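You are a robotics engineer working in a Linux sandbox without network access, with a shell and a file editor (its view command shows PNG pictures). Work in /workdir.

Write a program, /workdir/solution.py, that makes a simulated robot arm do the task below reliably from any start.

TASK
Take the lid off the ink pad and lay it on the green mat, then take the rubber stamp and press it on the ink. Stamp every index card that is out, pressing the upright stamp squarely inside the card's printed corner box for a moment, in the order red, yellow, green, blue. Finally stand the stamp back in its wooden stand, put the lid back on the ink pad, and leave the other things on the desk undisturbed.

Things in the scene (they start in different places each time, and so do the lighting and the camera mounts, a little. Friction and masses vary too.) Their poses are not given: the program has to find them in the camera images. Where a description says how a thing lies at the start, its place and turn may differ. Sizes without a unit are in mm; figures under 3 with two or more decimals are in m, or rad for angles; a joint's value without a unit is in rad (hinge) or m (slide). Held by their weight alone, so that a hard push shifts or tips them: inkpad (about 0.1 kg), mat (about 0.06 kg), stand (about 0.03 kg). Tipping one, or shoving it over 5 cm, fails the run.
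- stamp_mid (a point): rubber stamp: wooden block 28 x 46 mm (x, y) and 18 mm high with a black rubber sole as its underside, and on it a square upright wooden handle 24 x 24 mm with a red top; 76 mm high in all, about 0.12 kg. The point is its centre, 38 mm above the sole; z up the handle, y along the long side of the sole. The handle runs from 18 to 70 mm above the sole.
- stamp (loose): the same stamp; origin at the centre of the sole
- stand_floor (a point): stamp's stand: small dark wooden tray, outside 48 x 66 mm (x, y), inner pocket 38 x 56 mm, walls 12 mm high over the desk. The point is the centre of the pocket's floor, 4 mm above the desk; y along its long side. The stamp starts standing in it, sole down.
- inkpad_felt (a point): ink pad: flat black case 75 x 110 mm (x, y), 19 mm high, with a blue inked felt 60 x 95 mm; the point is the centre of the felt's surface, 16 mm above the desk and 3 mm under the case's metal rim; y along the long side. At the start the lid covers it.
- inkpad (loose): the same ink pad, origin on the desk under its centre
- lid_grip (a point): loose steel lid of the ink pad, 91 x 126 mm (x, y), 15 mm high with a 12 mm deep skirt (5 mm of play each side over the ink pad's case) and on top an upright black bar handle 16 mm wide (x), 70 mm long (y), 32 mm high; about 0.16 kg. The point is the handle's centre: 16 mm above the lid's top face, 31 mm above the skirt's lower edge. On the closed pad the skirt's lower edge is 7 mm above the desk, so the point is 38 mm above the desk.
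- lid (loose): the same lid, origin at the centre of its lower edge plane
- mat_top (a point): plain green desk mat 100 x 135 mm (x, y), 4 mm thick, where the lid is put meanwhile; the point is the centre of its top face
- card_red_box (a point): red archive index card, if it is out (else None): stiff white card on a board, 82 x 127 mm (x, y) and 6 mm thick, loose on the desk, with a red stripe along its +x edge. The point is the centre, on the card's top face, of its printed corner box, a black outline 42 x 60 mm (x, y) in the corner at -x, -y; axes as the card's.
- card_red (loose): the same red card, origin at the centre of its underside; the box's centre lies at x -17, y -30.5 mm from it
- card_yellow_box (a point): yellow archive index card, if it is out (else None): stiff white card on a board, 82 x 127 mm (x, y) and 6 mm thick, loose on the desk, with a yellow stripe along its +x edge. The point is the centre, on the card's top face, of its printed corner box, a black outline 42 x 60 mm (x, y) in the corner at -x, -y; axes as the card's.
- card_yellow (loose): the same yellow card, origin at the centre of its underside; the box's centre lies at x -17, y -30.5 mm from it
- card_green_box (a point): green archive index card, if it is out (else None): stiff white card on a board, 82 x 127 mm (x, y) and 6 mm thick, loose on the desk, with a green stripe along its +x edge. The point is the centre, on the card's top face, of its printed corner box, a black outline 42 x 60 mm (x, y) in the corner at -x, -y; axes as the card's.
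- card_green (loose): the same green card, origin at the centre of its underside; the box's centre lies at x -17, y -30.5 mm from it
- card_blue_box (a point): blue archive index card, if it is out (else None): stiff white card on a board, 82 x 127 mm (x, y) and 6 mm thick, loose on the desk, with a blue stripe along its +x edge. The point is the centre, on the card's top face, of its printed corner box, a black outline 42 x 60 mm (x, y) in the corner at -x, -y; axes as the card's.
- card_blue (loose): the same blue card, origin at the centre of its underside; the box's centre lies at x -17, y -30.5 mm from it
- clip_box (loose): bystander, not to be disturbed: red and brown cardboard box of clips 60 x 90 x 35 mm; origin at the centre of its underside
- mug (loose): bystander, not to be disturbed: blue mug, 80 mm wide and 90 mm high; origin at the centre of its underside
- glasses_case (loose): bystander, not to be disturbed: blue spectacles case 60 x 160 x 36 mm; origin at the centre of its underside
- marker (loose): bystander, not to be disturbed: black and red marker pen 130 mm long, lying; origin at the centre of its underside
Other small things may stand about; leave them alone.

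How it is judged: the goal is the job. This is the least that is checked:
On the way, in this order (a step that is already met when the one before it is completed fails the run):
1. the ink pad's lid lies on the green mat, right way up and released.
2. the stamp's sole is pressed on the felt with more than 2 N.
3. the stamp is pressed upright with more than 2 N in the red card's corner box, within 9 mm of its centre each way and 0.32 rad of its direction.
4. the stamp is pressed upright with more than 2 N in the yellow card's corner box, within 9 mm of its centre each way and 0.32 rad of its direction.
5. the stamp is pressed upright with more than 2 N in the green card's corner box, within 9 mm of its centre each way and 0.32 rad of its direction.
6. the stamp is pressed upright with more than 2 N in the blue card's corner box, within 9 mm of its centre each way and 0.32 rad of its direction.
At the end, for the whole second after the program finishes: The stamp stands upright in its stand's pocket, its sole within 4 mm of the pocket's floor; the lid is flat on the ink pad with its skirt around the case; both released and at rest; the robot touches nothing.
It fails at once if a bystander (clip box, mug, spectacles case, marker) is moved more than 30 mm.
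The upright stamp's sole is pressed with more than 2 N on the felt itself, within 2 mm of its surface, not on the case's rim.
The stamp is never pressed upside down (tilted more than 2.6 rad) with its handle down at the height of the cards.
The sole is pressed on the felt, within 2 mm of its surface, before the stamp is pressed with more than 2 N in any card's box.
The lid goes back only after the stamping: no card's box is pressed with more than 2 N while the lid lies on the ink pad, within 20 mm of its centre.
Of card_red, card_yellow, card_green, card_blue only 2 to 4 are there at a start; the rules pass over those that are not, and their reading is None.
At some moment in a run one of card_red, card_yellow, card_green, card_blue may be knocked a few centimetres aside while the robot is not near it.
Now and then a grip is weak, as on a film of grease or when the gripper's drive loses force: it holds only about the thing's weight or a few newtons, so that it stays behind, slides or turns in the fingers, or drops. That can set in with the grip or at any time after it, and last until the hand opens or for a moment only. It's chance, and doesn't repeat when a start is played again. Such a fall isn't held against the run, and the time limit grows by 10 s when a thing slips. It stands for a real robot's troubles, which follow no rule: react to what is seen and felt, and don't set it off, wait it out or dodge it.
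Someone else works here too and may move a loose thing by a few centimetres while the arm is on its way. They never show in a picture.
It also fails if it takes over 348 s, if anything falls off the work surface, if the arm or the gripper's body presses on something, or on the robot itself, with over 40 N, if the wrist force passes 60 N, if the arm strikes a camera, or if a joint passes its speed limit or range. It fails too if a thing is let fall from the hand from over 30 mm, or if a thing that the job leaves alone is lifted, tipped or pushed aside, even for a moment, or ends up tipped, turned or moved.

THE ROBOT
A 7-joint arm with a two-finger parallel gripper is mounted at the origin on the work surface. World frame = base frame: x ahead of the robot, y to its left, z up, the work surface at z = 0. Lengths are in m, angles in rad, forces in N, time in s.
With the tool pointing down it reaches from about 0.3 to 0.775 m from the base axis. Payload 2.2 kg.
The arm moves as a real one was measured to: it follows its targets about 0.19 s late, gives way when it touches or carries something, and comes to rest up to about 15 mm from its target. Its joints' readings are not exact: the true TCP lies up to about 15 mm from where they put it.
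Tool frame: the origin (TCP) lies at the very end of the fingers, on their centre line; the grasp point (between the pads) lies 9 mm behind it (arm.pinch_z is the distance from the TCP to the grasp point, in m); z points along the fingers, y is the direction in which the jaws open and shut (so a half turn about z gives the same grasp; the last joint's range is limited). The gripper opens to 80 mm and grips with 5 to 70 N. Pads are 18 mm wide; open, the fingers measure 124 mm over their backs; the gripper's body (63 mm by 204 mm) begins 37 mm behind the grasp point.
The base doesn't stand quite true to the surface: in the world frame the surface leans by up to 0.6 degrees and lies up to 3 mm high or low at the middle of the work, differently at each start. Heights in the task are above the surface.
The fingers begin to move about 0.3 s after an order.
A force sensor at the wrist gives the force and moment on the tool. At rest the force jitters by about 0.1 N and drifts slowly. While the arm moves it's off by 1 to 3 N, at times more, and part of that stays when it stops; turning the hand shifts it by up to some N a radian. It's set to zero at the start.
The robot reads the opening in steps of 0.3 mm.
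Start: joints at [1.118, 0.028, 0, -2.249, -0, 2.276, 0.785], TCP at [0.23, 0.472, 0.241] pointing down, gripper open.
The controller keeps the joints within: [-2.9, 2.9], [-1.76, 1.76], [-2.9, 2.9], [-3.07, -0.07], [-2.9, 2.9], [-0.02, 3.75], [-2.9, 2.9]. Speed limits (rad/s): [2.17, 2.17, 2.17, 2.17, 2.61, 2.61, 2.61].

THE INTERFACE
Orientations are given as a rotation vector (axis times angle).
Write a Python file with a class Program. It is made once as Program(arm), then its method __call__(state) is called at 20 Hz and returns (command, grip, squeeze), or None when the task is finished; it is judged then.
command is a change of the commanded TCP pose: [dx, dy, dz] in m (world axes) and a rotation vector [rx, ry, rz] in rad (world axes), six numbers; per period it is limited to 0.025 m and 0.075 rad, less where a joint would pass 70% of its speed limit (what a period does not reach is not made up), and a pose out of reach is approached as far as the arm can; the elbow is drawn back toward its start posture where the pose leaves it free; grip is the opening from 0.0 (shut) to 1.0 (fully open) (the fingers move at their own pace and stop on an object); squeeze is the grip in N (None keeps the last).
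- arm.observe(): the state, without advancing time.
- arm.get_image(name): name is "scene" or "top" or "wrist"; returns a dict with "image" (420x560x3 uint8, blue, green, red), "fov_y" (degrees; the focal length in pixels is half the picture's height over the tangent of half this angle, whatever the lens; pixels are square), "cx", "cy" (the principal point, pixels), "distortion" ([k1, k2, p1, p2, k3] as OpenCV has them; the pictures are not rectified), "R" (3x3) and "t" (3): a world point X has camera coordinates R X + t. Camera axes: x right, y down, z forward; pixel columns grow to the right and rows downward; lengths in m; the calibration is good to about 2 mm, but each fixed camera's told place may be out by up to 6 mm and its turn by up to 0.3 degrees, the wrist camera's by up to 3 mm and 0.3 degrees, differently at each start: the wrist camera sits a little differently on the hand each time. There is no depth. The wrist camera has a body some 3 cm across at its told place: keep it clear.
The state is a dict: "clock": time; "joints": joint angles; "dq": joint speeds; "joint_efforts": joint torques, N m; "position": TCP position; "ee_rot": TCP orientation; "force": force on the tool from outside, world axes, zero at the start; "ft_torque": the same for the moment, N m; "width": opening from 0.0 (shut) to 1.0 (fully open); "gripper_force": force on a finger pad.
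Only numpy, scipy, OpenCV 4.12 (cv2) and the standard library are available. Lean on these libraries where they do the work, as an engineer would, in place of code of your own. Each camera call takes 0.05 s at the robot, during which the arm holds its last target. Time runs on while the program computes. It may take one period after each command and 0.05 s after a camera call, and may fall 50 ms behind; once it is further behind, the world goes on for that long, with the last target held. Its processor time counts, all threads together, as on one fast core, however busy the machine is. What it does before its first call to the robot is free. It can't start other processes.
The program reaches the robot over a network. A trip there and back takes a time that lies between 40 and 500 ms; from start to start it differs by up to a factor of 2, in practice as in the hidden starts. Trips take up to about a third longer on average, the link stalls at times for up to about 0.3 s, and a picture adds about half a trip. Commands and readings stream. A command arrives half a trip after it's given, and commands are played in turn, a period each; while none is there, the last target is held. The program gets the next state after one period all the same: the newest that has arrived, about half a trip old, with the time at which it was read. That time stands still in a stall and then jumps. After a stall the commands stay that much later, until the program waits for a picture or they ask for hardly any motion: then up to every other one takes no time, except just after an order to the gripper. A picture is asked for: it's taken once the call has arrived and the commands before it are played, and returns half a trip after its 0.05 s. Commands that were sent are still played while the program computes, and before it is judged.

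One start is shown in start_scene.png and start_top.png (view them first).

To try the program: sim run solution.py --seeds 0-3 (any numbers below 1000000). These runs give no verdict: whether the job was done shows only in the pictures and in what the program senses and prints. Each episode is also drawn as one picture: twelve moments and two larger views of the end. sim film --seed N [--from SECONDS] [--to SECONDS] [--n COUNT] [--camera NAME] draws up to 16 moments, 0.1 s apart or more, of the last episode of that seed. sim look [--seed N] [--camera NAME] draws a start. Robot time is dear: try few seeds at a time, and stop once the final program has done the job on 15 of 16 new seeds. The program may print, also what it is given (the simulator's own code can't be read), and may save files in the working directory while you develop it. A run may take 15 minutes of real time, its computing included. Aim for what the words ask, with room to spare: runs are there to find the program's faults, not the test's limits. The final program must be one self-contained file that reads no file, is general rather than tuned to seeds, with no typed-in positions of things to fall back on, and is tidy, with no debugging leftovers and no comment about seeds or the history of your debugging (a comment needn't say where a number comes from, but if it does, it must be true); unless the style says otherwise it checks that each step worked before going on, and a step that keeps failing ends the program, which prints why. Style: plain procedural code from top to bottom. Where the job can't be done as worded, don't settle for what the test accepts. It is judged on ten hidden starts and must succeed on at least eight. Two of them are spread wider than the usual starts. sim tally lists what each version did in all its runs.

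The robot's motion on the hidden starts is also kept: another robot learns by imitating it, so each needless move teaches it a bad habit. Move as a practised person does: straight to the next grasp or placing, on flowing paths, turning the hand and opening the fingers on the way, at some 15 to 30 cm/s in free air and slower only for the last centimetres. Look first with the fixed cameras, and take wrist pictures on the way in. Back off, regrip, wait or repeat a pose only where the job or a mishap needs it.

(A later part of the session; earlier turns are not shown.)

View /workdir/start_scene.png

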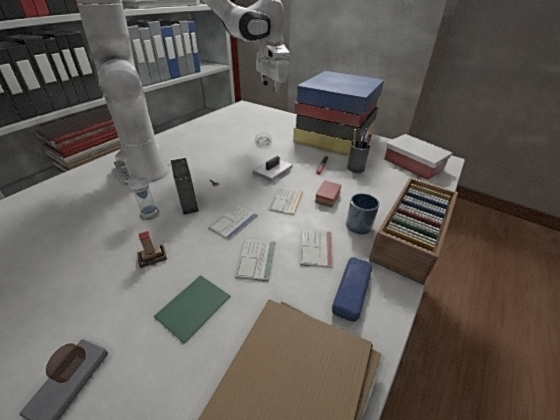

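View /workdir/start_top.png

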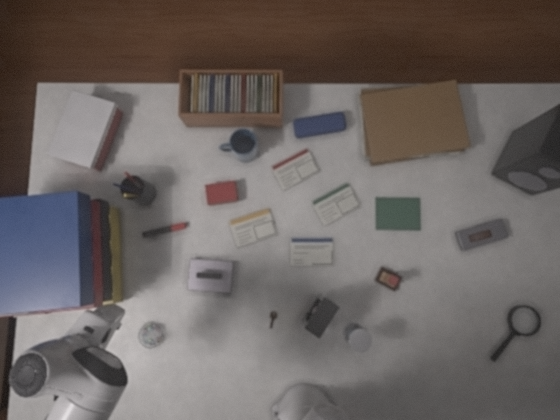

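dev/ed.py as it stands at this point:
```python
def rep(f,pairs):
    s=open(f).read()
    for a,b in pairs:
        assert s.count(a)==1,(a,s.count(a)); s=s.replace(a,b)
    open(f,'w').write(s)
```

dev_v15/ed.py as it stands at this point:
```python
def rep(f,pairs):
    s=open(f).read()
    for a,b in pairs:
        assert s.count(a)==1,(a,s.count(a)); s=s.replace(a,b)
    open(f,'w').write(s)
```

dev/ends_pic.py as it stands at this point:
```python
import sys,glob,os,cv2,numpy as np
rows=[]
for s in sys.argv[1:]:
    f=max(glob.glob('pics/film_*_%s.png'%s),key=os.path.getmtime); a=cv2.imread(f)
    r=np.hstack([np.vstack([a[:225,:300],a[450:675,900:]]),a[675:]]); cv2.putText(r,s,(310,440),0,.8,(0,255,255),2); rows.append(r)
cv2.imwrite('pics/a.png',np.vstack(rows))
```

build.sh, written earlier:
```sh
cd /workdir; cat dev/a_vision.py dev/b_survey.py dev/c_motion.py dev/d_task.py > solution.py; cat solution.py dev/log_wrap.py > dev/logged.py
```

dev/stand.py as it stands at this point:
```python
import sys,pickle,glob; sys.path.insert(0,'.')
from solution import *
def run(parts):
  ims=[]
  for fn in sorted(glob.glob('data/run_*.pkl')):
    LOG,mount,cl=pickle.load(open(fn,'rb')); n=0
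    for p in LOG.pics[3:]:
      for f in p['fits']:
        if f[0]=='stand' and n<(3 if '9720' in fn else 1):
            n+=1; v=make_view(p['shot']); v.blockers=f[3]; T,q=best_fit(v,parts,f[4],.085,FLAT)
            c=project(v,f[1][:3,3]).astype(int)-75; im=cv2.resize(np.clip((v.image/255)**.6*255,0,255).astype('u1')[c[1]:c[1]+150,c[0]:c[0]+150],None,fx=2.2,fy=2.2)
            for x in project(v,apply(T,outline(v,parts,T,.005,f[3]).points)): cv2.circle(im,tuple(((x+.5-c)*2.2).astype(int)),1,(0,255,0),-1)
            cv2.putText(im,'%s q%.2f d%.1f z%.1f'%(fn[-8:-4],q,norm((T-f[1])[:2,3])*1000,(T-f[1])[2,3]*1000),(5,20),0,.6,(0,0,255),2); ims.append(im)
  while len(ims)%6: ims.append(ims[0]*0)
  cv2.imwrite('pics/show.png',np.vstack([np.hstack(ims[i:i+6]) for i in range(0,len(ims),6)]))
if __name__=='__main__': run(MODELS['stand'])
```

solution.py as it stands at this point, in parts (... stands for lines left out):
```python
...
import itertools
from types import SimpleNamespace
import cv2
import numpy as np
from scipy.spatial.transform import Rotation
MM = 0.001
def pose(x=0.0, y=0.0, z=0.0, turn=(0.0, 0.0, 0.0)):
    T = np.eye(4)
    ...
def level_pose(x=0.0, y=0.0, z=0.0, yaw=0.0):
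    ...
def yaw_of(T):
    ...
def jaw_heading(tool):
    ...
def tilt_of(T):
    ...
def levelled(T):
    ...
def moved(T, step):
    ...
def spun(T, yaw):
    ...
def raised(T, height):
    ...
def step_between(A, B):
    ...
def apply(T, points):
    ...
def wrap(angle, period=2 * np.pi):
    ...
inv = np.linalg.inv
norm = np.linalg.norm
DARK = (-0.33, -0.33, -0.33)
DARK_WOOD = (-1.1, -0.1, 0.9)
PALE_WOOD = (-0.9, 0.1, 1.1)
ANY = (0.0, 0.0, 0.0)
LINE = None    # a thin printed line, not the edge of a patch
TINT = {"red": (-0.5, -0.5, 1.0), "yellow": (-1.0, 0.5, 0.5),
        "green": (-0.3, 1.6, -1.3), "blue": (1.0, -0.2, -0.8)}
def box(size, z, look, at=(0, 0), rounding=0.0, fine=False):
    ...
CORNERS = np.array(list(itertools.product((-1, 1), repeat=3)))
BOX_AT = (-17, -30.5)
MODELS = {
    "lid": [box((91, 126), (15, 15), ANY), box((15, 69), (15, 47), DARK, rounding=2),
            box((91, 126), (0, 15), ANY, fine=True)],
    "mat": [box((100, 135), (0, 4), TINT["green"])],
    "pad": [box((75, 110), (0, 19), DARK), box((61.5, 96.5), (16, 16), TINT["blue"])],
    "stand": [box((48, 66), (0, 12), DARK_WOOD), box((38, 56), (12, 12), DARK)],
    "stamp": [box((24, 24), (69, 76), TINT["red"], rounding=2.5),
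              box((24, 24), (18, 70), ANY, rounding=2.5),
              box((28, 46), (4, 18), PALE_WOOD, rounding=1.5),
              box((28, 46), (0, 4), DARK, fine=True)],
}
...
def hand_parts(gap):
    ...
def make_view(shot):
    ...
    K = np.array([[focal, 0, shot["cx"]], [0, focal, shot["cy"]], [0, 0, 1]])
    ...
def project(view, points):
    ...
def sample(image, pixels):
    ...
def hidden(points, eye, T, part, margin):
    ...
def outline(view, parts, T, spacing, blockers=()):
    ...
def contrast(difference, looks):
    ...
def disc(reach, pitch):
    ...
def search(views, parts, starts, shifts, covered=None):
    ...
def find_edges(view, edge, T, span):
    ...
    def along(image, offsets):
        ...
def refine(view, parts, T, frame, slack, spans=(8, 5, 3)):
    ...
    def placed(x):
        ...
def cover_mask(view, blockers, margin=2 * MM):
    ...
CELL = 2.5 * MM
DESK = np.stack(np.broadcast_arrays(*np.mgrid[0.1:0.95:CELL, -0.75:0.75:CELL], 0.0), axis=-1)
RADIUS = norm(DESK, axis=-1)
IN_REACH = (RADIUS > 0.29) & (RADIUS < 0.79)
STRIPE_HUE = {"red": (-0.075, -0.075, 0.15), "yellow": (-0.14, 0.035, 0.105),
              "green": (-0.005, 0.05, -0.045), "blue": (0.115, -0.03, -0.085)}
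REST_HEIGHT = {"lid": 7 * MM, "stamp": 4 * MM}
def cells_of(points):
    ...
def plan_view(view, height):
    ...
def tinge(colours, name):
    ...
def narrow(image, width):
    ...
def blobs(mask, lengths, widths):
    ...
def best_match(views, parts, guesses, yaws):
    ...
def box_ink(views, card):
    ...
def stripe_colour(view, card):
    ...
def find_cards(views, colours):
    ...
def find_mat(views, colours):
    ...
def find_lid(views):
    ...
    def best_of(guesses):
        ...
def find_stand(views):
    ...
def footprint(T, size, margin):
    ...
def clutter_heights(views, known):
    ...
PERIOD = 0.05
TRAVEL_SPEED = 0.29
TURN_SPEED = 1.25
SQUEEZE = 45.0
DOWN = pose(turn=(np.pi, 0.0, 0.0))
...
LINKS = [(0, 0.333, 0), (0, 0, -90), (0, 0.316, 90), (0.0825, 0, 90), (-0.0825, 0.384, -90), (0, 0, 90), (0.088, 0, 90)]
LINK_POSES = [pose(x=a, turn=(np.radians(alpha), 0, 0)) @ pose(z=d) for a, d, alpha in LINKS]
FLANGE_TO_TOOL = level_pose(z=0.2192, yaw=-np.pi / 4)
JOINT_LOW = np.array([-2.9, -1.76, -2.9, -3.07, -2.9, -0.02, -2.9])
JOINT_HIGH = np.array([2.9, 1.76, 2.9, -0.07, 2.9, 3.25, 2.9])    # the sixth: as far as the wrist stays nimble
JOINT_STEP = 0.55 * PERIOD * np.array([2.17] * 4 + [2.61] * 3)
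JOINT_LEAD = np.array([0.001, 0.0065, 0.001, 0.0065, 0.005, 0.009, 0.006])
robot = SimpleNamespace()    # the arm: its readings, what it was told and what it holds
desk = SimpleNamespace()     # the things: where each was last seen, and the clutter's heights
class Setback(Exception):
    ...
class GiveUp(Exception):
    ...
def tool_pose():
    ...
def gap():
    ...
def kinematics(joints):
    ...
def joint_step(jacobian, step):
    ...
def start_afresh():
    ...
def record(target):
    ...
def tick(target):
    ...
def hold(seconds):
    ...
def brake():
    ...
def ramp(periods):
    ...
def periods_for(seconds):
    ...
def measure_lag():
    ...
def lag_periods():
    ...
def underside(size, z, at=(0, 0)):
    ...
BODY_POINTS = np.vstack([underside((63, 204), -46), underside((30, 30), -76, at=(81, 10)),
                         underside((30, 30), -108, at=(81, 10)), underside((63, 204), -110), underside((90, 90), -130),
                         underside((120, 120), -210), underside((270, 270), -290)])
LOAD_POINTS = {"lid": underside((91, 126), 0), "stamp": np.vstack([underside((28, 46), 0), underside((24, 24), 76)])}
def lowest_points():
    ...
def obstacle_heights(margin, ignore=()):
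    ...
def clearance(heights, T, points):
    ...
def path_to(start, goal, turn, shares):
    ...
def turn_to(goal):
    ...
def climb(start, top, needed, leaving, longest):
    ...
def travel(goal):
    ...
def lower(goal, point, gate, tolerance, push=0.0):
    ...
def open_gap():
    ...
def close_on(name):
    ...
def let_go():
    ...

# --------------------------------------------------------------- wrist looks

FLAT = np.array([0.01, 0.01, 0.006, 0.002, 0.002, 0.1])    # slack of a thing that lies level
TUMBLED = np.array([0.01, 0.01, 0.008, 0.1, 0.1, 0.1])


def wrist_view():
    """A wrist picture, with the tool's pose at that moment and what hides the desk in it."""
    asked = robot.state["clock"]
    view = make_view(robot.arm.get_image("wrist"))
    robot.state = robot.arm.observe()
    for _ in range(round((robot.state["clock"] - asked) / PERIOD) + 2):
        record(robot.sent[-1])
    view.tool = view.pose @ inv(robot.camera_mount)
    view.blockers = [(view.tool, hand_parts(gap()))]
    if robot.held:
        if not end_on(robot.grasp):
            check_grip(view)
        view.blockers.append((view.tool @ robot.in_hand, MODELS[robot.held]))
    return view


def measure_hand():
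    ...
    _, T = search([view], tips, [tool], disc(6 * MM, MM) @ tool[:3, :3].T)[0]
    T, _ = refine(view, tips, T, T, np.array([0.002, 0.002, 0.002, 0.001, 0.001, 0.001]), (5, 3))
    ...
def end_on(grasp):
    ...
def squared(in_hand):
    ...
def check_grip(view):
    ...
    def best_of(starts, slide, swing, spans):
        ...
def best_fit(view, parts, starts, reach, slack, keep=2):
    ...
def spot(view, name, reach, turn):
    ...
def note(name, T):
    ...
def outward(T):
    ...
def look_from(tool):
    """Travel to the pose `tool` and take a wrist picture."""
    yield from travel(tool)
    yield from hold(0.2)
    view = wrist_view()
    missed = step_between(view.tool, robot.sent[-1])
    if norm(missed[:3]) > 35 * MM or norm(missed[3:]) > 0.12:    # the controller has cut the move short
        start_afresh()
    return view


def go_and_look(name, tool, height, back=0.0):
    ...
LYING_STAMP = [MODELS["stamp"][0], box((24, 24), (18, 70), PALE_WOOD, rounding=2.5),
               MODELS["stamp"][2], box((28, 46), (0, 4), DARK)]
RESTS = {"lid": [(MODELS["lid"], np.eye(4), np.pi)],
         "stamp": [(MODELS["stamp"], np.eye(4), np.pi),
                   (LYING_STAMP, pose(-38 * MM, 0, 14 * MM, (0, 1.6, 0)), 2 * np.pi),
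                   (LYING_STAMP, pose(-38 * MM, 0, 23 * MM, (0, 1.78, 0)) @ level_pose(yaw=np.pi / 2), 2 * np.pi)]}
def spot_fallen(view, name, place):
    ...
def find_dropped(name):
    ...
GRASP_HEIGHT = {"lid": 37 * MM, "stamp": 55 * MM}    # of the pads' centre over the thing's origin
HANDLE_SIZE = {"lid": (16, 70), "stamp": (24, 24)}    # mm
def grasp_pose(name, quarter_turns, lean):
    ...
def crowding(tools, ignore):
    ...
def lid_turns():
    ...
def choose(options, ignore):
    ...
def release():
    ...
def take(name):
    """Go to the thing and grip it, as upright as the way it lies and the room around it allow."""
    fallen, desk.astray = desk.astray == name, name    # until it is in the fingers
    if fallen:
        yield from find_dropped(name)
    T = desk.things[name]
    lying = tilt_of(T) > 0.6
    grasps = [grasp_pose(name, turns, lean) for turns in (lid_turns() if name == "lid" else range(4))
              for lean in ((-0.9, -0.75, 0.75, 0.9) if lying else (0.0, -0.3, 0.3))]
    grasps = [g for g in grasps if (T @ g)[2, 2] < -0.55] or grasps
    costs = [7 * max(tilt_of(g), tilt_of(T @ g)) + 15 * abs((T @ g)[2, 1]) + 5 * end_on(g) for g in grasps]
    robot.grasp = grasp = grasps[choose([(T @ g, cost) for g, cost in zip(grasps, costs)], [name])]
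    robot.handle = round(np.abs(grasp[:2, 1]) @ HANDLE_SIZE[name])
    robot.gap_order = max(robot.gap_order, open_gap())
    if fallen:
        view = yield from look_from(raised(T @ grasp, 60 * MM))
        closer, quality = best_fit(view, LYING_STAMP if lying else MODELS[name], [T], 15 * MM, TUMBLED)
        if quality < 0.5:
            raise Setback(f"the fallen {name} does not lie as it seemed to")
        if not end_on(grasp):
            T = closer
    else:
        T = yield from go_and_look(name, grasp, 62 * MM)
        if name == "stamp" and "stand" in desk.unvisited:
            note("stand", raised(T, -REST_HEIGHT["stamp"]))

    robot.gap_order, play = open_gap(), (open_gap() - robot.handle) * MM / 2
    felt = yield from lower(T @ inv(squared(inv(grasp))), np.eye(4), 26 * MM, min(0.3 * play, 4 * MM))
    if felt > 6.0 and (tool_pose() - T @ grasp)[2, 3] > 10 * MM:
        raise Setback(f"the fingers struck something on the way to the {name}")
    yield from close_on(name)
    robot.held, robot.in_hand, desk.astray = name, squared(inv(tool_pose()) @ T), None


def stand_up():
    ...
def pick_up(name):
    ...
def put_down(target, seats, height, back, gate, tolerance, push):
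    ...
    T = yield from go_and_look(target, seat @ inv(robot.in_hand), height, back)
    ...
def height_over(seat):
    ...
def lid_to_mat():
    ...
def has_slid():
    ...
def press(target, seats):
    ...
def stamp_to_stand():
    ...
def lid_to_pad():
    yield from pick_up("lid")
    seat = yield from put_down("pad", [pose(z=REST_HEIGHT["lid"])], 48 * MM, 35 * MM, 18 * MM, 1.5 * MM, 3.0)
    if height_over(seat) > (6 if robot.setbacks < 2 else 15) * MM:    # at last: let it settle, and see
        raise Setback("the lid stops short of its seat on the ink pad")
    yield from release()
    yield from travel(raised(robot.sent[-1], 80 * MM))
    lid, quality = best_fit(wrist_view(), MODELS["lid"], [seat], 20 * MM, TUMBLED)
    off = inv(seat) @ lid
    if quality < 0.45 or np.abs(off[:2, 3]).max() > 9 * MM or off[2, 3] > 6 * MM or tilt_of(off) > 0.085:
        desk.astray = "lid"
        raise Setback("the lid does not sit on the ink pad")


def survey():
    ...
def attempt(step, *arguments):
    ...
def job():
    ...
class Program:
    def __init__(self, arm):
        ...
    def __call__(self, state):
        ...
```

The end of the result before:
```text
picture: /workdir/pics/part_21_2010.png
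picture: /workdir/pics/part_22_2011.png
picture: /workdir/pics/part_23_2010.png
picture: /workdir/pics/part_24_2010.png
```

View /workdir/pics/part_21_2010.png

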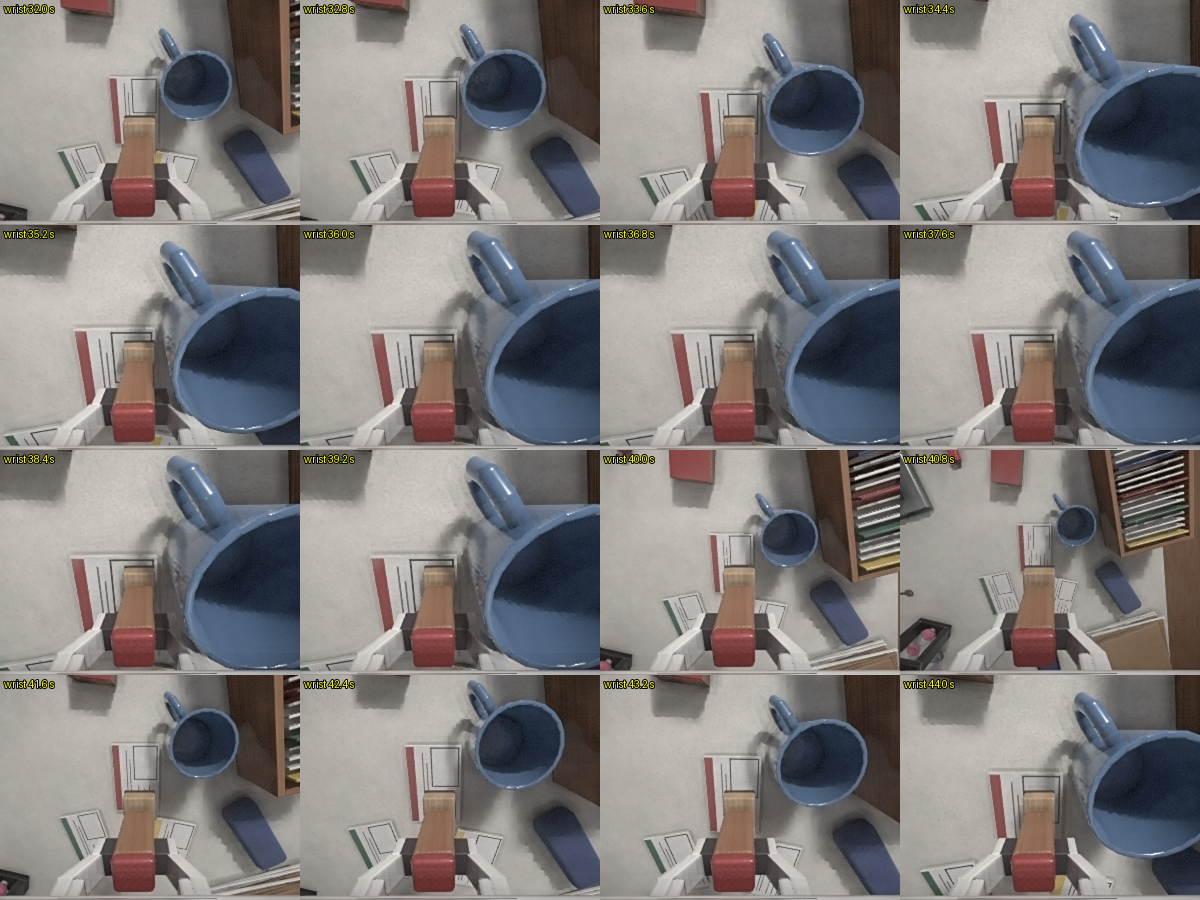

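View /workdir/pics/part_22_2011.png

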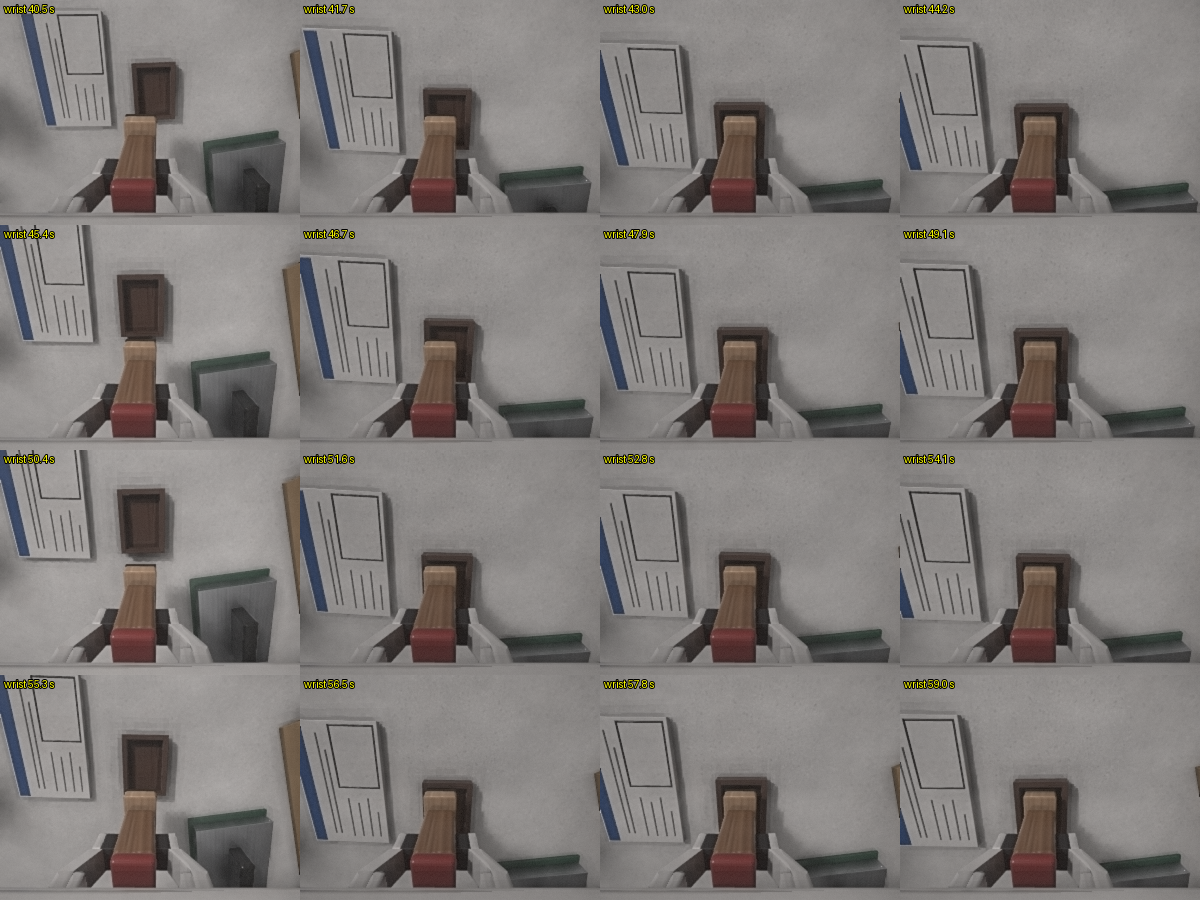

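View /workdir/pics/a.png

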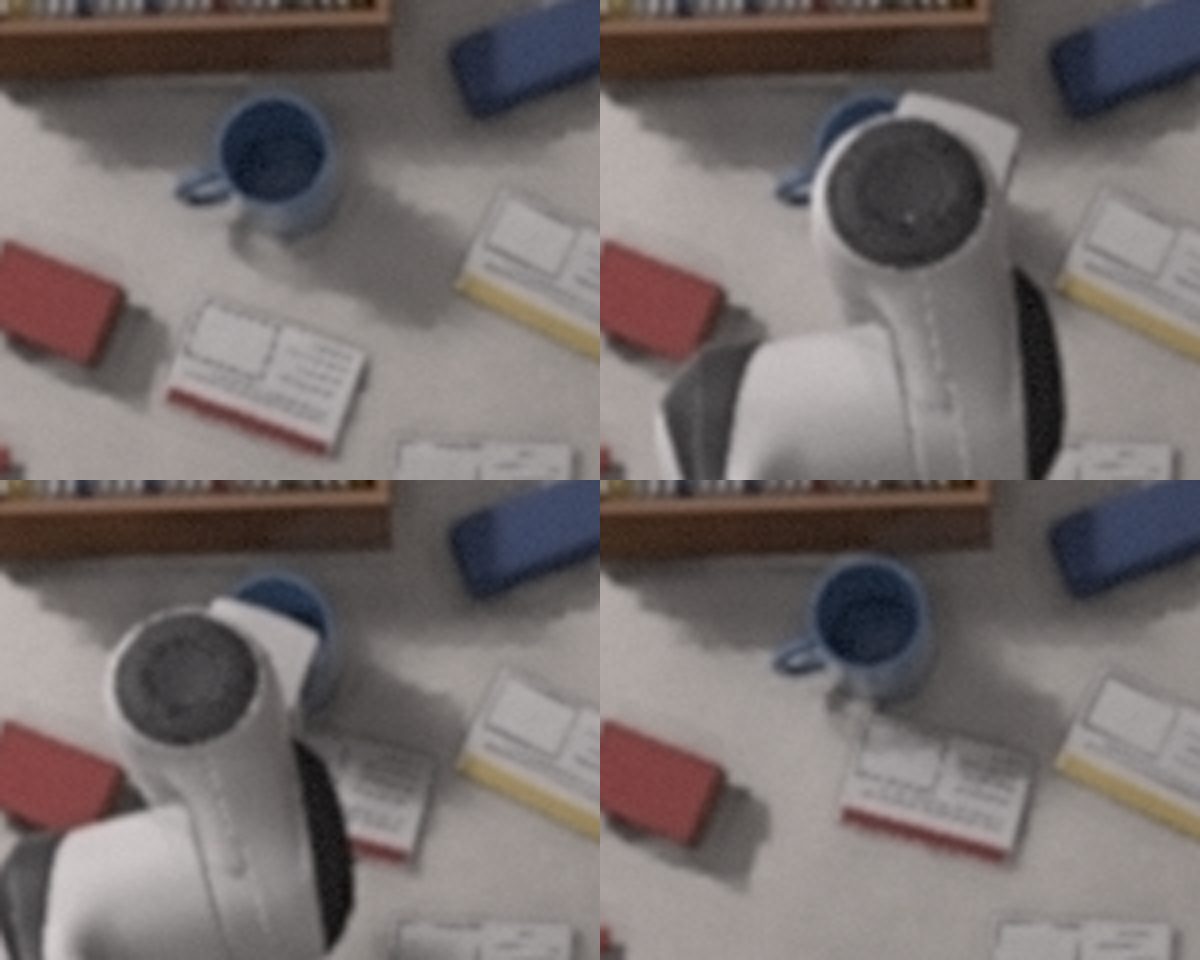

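```bash
cd /workdir && sim run dev/logged.py --seeds 2011 | tee out.txt; cat dev/show.py
```

```text
seed 2011: ran (60.97 s, 1.6 s of it while the program computed)
  peaks (forces smoothed over 0.04 s; joint_speed as a share of its limit): {'wrist_N': 6.39, 'joint_speed': 0.46}; upsets: ['mat was moved 30 mm at 8.7 s', 'card_blue knocked at 46.5 s']
  printed:
      3.0 lid q0.86 d[8.2 1.5 4.3 -0 -0 60]
      5.6      gripped lid 15.6 1.2 1.7 2.3 -3 -1 -6 lean 0.00 
      9.7 mat q0.75 d[17.1 -23.9 -5.0 -0 0 2] hand[-1.9 1.2 2.2 -1 3 3]
     12.3      lower 2.6s lag 10 felt 4.1 -1.0 -1.5 5.1 6 -1 1
     15.0 stamp q0.71 d[-13.0 1.6 -2.8 -1 -1 -52]
     17.8      gripped stamp 23.6 0.3 -1.1 0.3 5 -1 7 lean 0.00 
     20.7 pad q0.89 d[1.5 -2.5 -0.2 0 0 9] hand[1.5 1.1 -0.2 0 -15 0]
     23.3      lower 2.7s lag 5 felt 4.7 2.5 -0.2 -2.3 -5 -4 7
     23.7 pad q0.95 d[1.1 2.0 0.1 -0 -0 -3] hand[1.9 1.1 -1.2 -2 -24 -0] OFF[2.0 -1.4 -1.4] 0.011
     26.1 red q1.00 d[2.1 0.1 0.9 -0 0 3] hand[2.2 1.4 -2.3 -1 -30 0]
     28.1      lower 2.0s lag 5 felt 5.3 0.7 0.4 2.6 -8 4 -3
     28.5 red q1.00 d[-1.3 -0.3 0.7 -0 0 1] hand[2.0 1.2 -2.2 0 -34 0] OFF[-1.7 -1.1 1.9] -0.004
     30.3 yellow q0.98 d[-1.4 0.8 5.4 -0 -0 31] hand[2.3 1.5 -2.7 -1 -34 0]
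     33.3      lower 2.9s lag 5 felt 4.6 0.5 -0.4 -0.6 2 8 0
     33.8 yellow q0.89 d[-0.6 0.1 0.5 -0 -0 1] hand[2.1 1.2 -2.5 1 -33 0] OFF[0.7 0.5 -1.4] 0.002
     36.2 blue q1.00 d[-4.1 1.5 0.0 -0 0 7] hand[2.3 1.4 -2.8 -0 -38 -0]
     38.6      lower 2.4s lag 5 felt 4.9 1.0 -0.2 2.6 -7 5 -1
     39.0 blue q1.00 d[-0.0 0.5 0.3 -0 0 2] hand[2.3 1.3 -2.9 1 -40 0] OFF[-1.1 0.5 2.4] -0.004
     40.6 stand q0.87 d[0.9 1.4 1.7 -0 -0 20] hand[2.0 1.4 -2.8 -1 -44 0]
     43.6      lower 3.0s lag 5 felt 3.0 0.2 -0.5 2.0 -3 8 -4
     47.5 lid q0.82 d[1.2 -8.0 -1.2 -1 3 -3]
     50.1      gripped lid 69.4 0.3 0.3 -1.0 8 4 3 lean 0.00 across
     54.2 pad q0.96 d[3.2 -0.9 1.0 -0 0 -4] hand[-0.7 1.5 4.7 -1 14 -3]
     57.8      lower 3.6s lag 5 felt 3.4 1.2 1.0 -0.7 -8 -3 -2
     59.5 lid q0.92 d[1.9 -0.5 0.1 -7 -4 -3]
    59.5 s: done, stamped red, yellow, blue
    log 1040 drift 13.9 34.9 0.0
seed 2011 drawn, picture: /workdir/pics/film_189_2011.png
1 run
import sys,pickle; sys.path.insert(0,'.')
from solution import *
LOG,mount,cl=pickle.load(open('data/run_%s.pkl'%sys.argv[1],'rb'))
lo,hi=(float(sys.argv[2]),float(sys.argv[3])) if len(sys.argv)>2 else (0,999)
ims=[]
for p in LOG.pics[3:]:
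    if not lo<=p['t']<=hi: continue
    v=make_view(p['shot']); im=np.clip(v.image*1.25,0,255).astype('u1')
    for n,T,q,bl,*_ in p['fits']:
        for x in project(v,apply(T,outline(v,MODELS[n],T,.004,bl).points)): cv2.circle(im,tuple((x*8).astype(int)),7,(0,255,0),-1,cv2.LINE_AA,3)
    cv2.putText(im,'%.1f '%p['t']+' '.join('%s %.2f'%(f[0],f[2]) for f in p['fits']),(5,20),0,.6,(0,0,255),2); ims.append(im)
ims=ims[:16]
c=3 if len(ims)<=12 else 4
while len(ims)%c: ims.append(ims[0]*0)
cv2.imwrite('pics/show.png',np.vstack([np.hstack(ims[i:i+c]) for i in range(0,len(ims),c)]))
```

```bash
cd /workdir && cat > dev/standchk.py <<'E'
import pickle,glob,os,sys
exec(open('solution.py').read())
for f in sorted(glob.glob('data/run_*.pkl'),key=os.path.getmtime):
    L,mount,_=pickle.load(open(f,'rb')); last=None
    for p in L.pics:
        names=[x[0] for x in p['fits']]
        if 'stand' in names: last=p['fits'][names.index('stand')][1]; continue
        if last is not None and names==['stamp'] and p['held']=='stamp':
            v=make_view(p['shot']); S=p['fits'][0][1]; v.blockers=p['fits'][0][3][:1]+[(S,MODELS['stamp'])]
            T,q=best_fit(v,MODELS['stand'],[last],6*MM,FLAT); o=(inv(T)@S)[:3,3]*1000
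            print(f[-8:-4],'%5.1f q%.2f'%(p['t'],q),np.round(o-(0,0,4),1),'height by hover %.1f'%((S-last)[2,3]*1000-4),'across' if abs(p['fits'][0][4][1][1,1])>.5 else '')
        last=None
E
python3 dev/standchk.py
```

```text
4132  41.2 q0.94 [-4.7  2.7 -0.6] height by hover -1.3 across
4947  43.4 q1.00 [ 6.3  1.1 -0.5] height by hover -0.8 across
7151  52.6 q0.92 [8.7 0.6 7.8] height by hover -4.2 across
3079  55.9 q0.96 [-0.3 -6.8 12.6] height by hover 12.4 across
3079  60.5 q0.94 [1.4 0.8 0.5] height by hover 0.1 across
3934  49.6 q0.96 [ 1.4  2.3 -2.1] height by hover -1.6 
2854  45.6 q0.96 [-0.4  0.9 -1. ] height by hover -2.2 
8490  51.1 q0.98 [ 0.6  0.1 -1.2] height by hover -1.5 across
1347  78.5 q0.98 [ 0.3 -2.1 -0.3] height by hover -0.7 across
3808  78.3 q0.96 [-0.4 -0.1  1.1] height by hover -0.3 
9700  77.1 q1.00 [-0.7 -2.4 -2. ] height by hover -2.7 across
6542  59.4 q0.97 [-1.  -1.  -1.1] height by hover -1.5 
3720  66.2 q0.93 [1.2 0.1 2.5] height by hover 1.3 across
1667  87.2 q0.95 [-0.  -0.2 -0.3] height by hover -1.7 
2396  44.5 q0.93 [-0.1 -2.   0.6] height by hover 0.7 
0114  55.1 q0.95 [0.3 1.3 0.1] height by hover -0.6 
1399  48.1 q0.99 [ 0.  -0.1  0.1] height by hover -0.3 
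9475  48.6 q0.93 [-0.8  2.9  0.3] height by hover -1.1 
7931  42.6 q0.95 [-0.2 -1.8  0.4] height by hover 0.6 
5390  55.3 q0.86 [ 1.5 -5.8  2.5] height by hover -0.0 
0343  39.0 q0.94 [ 0.  -0.3 -0.4] height by hover -0.3 
2521  44.2 q1.00 [-1.4 -0.7  0.5] height by hover 0.8 across
8477  47.3 q0.84 [0.4 0.1 1.7] height by hover 0.9 
9720  44.0 q0.99 [-0.6 -0.3  0.3] height by hover 0.4 
1956  40.1 q0.94 [1.4 0.2 0.7] height by hover 0.7 
6547  46.3 q0.96 [0.8 0.3 0.1] height by hover -0.7 
8670  38.9 q0.63 [-2.  -3.2  6.1] height by hover 7.9 
8670  42.9 q0.62 [-2.1 -2.7  8.4] height by hover 8.3 
8670  47.7 q0.93 [-2.5 -0.6  1.8] height by hover 0.2 
8474  50.6 q0.93 [ 1.  -1.9  0. ] height by hover -0.4 across
7281  49.8 q0.99 [ 2.7 -2.3  0.5] height by hover 0.7 across
6623  50.7 q0.99 [-0.7 -1.   2.1] height by hover 2.5 across
8536  53.2 q0.93 [-0.4  0.5  1.6] height by hover 1.9 
1040  43.6 q0.91 [-0.9 -0.1  1.1] height by hover 2.2
```

```bash
cd /workdir && cp solution.py dev/solution_v18.py && python3 - <<'E'
import sys; sys.path.insert(0,'dev')
from ed import rep
rep('dev/d_task.py',[
("""    costs = [7 * max(tilt_of(g), tilt_of(T @ g)) + 15 * abs((T @ g)[2, 1]) + 5 * end_on(g) for g in grasps]
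""","""    # With the jaws along the stamp's long side the fingers hardly overhang a card, whatever stands next to it.
    costs = [7 * max(tilt_of(g), tilt_of(T @ g)) + 15 * abs((T @ g)[2, 1]) + 5 * end_on(g) + 3 * abs(g[0, 1])
             for g in grasps]
"""),
("""    wrist_view()
    if height_over(seat) > 4 * MM:
""","""    view = wrist_view()
    stand, quality = best_fit(view, MODELS["stand"], [desk.things["stand"]], 6 * MM, FLAT)
    centred = quality > 0.8 and np.abs((inv(stand) @ view.tool @ robot.in_hand)[:2, 3]).max() < 3.5 * MM
    if height_over(seat) > (6.5 if centred else 4) * MM:
"""),
("(6 if robot.setbacks < 2 else 15) * MM:    # at last: let it settle, and see","(7 if robot.setbacks < 2 else 15) * MM:    # on later tries it is left to settle"),
])
E
sh dev/build.sh; awk 'length>120' solution.py; sim run dev/logged.py --seeds 2010 | tee out.txt; sim tally | tail -1; sim film --seed 2010 --camera wrist --from 29 --to 40 --n 12
```

```text
seed 2010: ran (66.83 s, 2.22 s of it while the program computed)
  peaks (forces smoothed over 0.04 s; joint_speed as a share of its limit): {'wrist_N': 6.22, 'joint_speed': 0.37}; upsets: ['card_red knocked at 26.6 s']
  printed:
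      4.8 lid q0.76 d[6.5 -15.2 2.6 -1 -2 -9]
      7.5      gripped lid 15.6 0.4 -0.5 0.5 6 -1 13 lean 0.00 
     10.8 mat q0.84 d[7.5 7.3 -3.3 -0 -0 -6] hand[-0.1 0.7 1.3 -1 -14 -0]
     13.4      lower 2.6s lag 6 felt 3.0 1.5 -0.7 2.5 -5 -4 8
     18.0 stamp q0.81 d[-8.0 -2.9 -0.5 -1 -0 -12]
     20.5      gripped stamp 23.6 1.3 -0.6 1.2 6 -2 1 lean 0.00 across
     22.4 pad q0.88 d[-3.0 -3.1 -0.3 -0 -0 1] hand[-2.4 0.9 1.3 -2 -10 2]
     25.5      lower 3.1s lag 8 felt 4.8 0.1 -0.2 -1.0 7 2 1
     26.0 pad q0.86 d[-0.5 0.0 -0.9 -0 -0 8] hand[-2.5 1.1 1.1 -4 -16 2] OFF[0.8 -0.5 -0.0] -0.007
     29.2 red q1.00 d[58.6 -51.9 1.0 -0 0 102] hand[-2.4 0.9 1.2 -0 -15 1]
     31.5 red q0.87 d[-2.3 -3.9 -1.6 -0 -0 0] hand[-2.4 0.8 1.0 -0 -16 1]
     34.2      lower 2.8s lag 4 felt 5.4 1.1 -0.1 3.1 -14 8 0
     34.6 red q0.75 d[-2.4 0.8 1.1 -0 -0 19] hand[-2.4 0.8 0.8 -0 -18 -0] OFF[-4.2 0.2 2.3] -0.018
     38.4 yellow q1.00 d[7.8 1.6 0.7 -0 0 16] hand[-2.4 0.9 0.8 -0 -21 2]
     40.6      lower 2.1s lag 5 felt 4.6 0.6 1.0 2.2 -3 9 -7
     40.9 yellow q1.00 d[-0.3 -0.4 0.7 -0 0 9] hand[-2.4 1.1 1.0 -1 -22 1] OFF[-0.4 -1.3 1.3] -0.016
     43.1 green q0.74 d[1.2 3.5 -1.6 -0 -0 41] hand[-2.4 0.8 0.9 -0 -18 1]
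     45.4      lower 2.3s lag 5 felt 5.0 0.2 -0.6 1.6 2 6 2
     45.6 green q0.80 d[0.4 0.3 -0.0 0 -0 -1] hand[-2.5 0.8 1.0 -0 -18 1] OFF[0.3 0.9 1.5] 0.003
     48.4 stand q0.88 d[-1.0 0.4 -1.9 -0 0 -30] hand[-2.0 0.9 0.3 -1 -19 1]
     50.6      lower 2.2s lag 5 felt 3.0 0.9 0.7 2.7 1 4 -2
     50.9 stand q0.93 d[1.2 -2.7 1.9 -0 -0 10] hand[-2.6 0.8 0.9 0 -21 0] OFF[-0.7 3.2 -11.8] -0.012
     55.7 lid q0.80 d[2.6 4.1 2.5 -1 -1 -7]
     58.2      gripped lid 15.6 1.1 0.0 1.0 -8 -6 1 lean 0.00 
     61.5 pad q0.86 d[0.1 -0.2 -1.6 -0 0 11] hand[-3.0 0.8 4.1 -1 5 8]
     63.7      lower 2.2s lag 5 felt 3.1 0.6 0.3 3.0 6 2 -4
     65.4 lid q0.60 d[-0.3 -3.0 -2.1 38 -7 5]
    65.4 s: done, stamped red, yellow, green
    log 6504 drift -6.5 29.3 0.0
seed 2010 drawn, picture: /workdir/pics/film_190_2010.png
1 run
The program as it stands hasn't run.
picture: /workdir/pics/part_25_2010.png
```

```bash
cd /workdir && sim tally | tail -3; python3 dev/show.py 6504 29 52
```

View /workdir/pics/show.png

```text
version 19, dev/logged.py: 2 runs, on seeds 2001,2011; peak wrist force 8 N, highest fall 0 mm, largest shift of a thing to be left alone 0 mm
version 20, dev/logged.py: 1 runs, on seeds 2010; peak wrist force 6 N, highest fall 0 mm, largest shift of a thing to be left alone 0 mm
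The program as it stands hasn't run.
```

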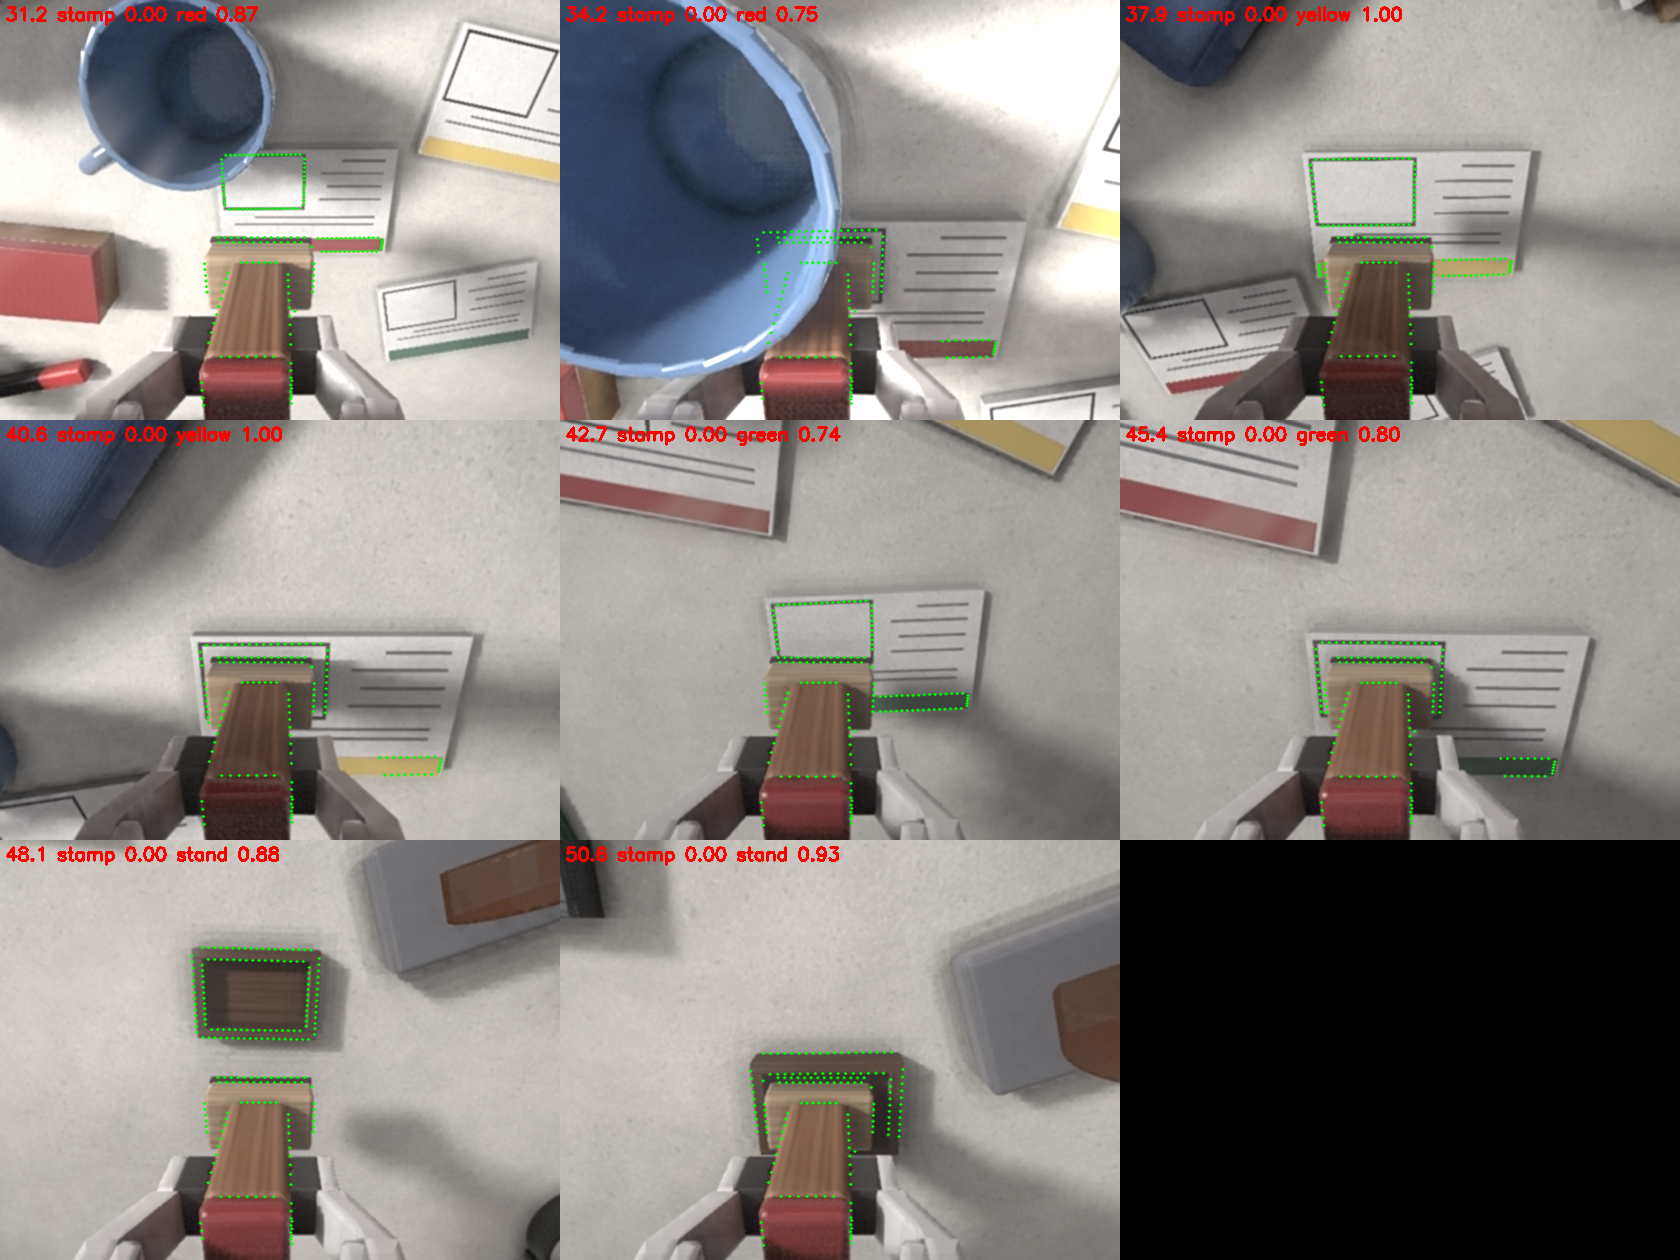

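```bash
cd /workdir && md5sum solution.py; sim run solution.py --seeds 3000-3003 | tee out_f.txt; sim tally | grep "as it stands"; python3 dev/ends_pic.py 3000 3001 3002 3003
```

View /workdir/pics/a.png

```text
ba440e85aae6c7e9b146780c08f22cc3  solution.py
seed 3000: ran (65.18 s, 2.67 s of it while the program computed)
  peaks (forces smoothed over 0.04 s; joint_speed as a share of its limit): {'wrist_N': 11.74, 'joint_speed': 0.46}; upsets: ['mat was moved 17 mm at 11.4 s']
  printed:
    63.8 s: done, stamped red, green, blue
seed 3001: ran (64.28 s, 1.97 s of it while the program computed)
  peaks (forces smoothed over 0.04 s; joint_speed as a share of its limit): {'wrist_N': 11.91, 'joint_speed': 0.58}; upsets: ['card_red knocked at 51.3 s']
  printed:
    62.9 s: done, stamped red, yellow, green, blue
seed 3002: ran (59.23 s, 1.62 s of it while the program computed)
  peaks (forces smoothed over 0.04 s; joint_speed as a share of its limit): {'wrist_N': 9.1, 'joint_speed': 0.47}; upsets: ['card_blue knocked at 9.6 s']
  printed:
    57.9 s: done, stamped yellow, green, blue
seed 3003: ran (62.67 s, 2.21 s of it while the program computed)
  peaks (forces smoothed over 0.04 s; joint_speed as a share of its limit): {'wrist_N': 6.32, 'joint_speed': 0.44}; upsets: ['card_green knocked at 47.8 s']
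  printed:
    61.2 s: done, stamped red, green
seed 3000 drawn, picture: /workdir/pics/film_194_3000.png
seed 3001 drawn, picture: /workdir/pics/film_194_3001.png
seed 3002 drawn, picture: /workdir/pics/film_194_3002.png
seed 3003 drawn, picture: /workdir/pics/film_194_3003.png
4 run
version 21, solution.py as it stands: 4 runs, on seeds 3000-3003; peak wrist force 12 N, highest fall 0 mm, largest shift of a thing to be left alone 1 mm
```

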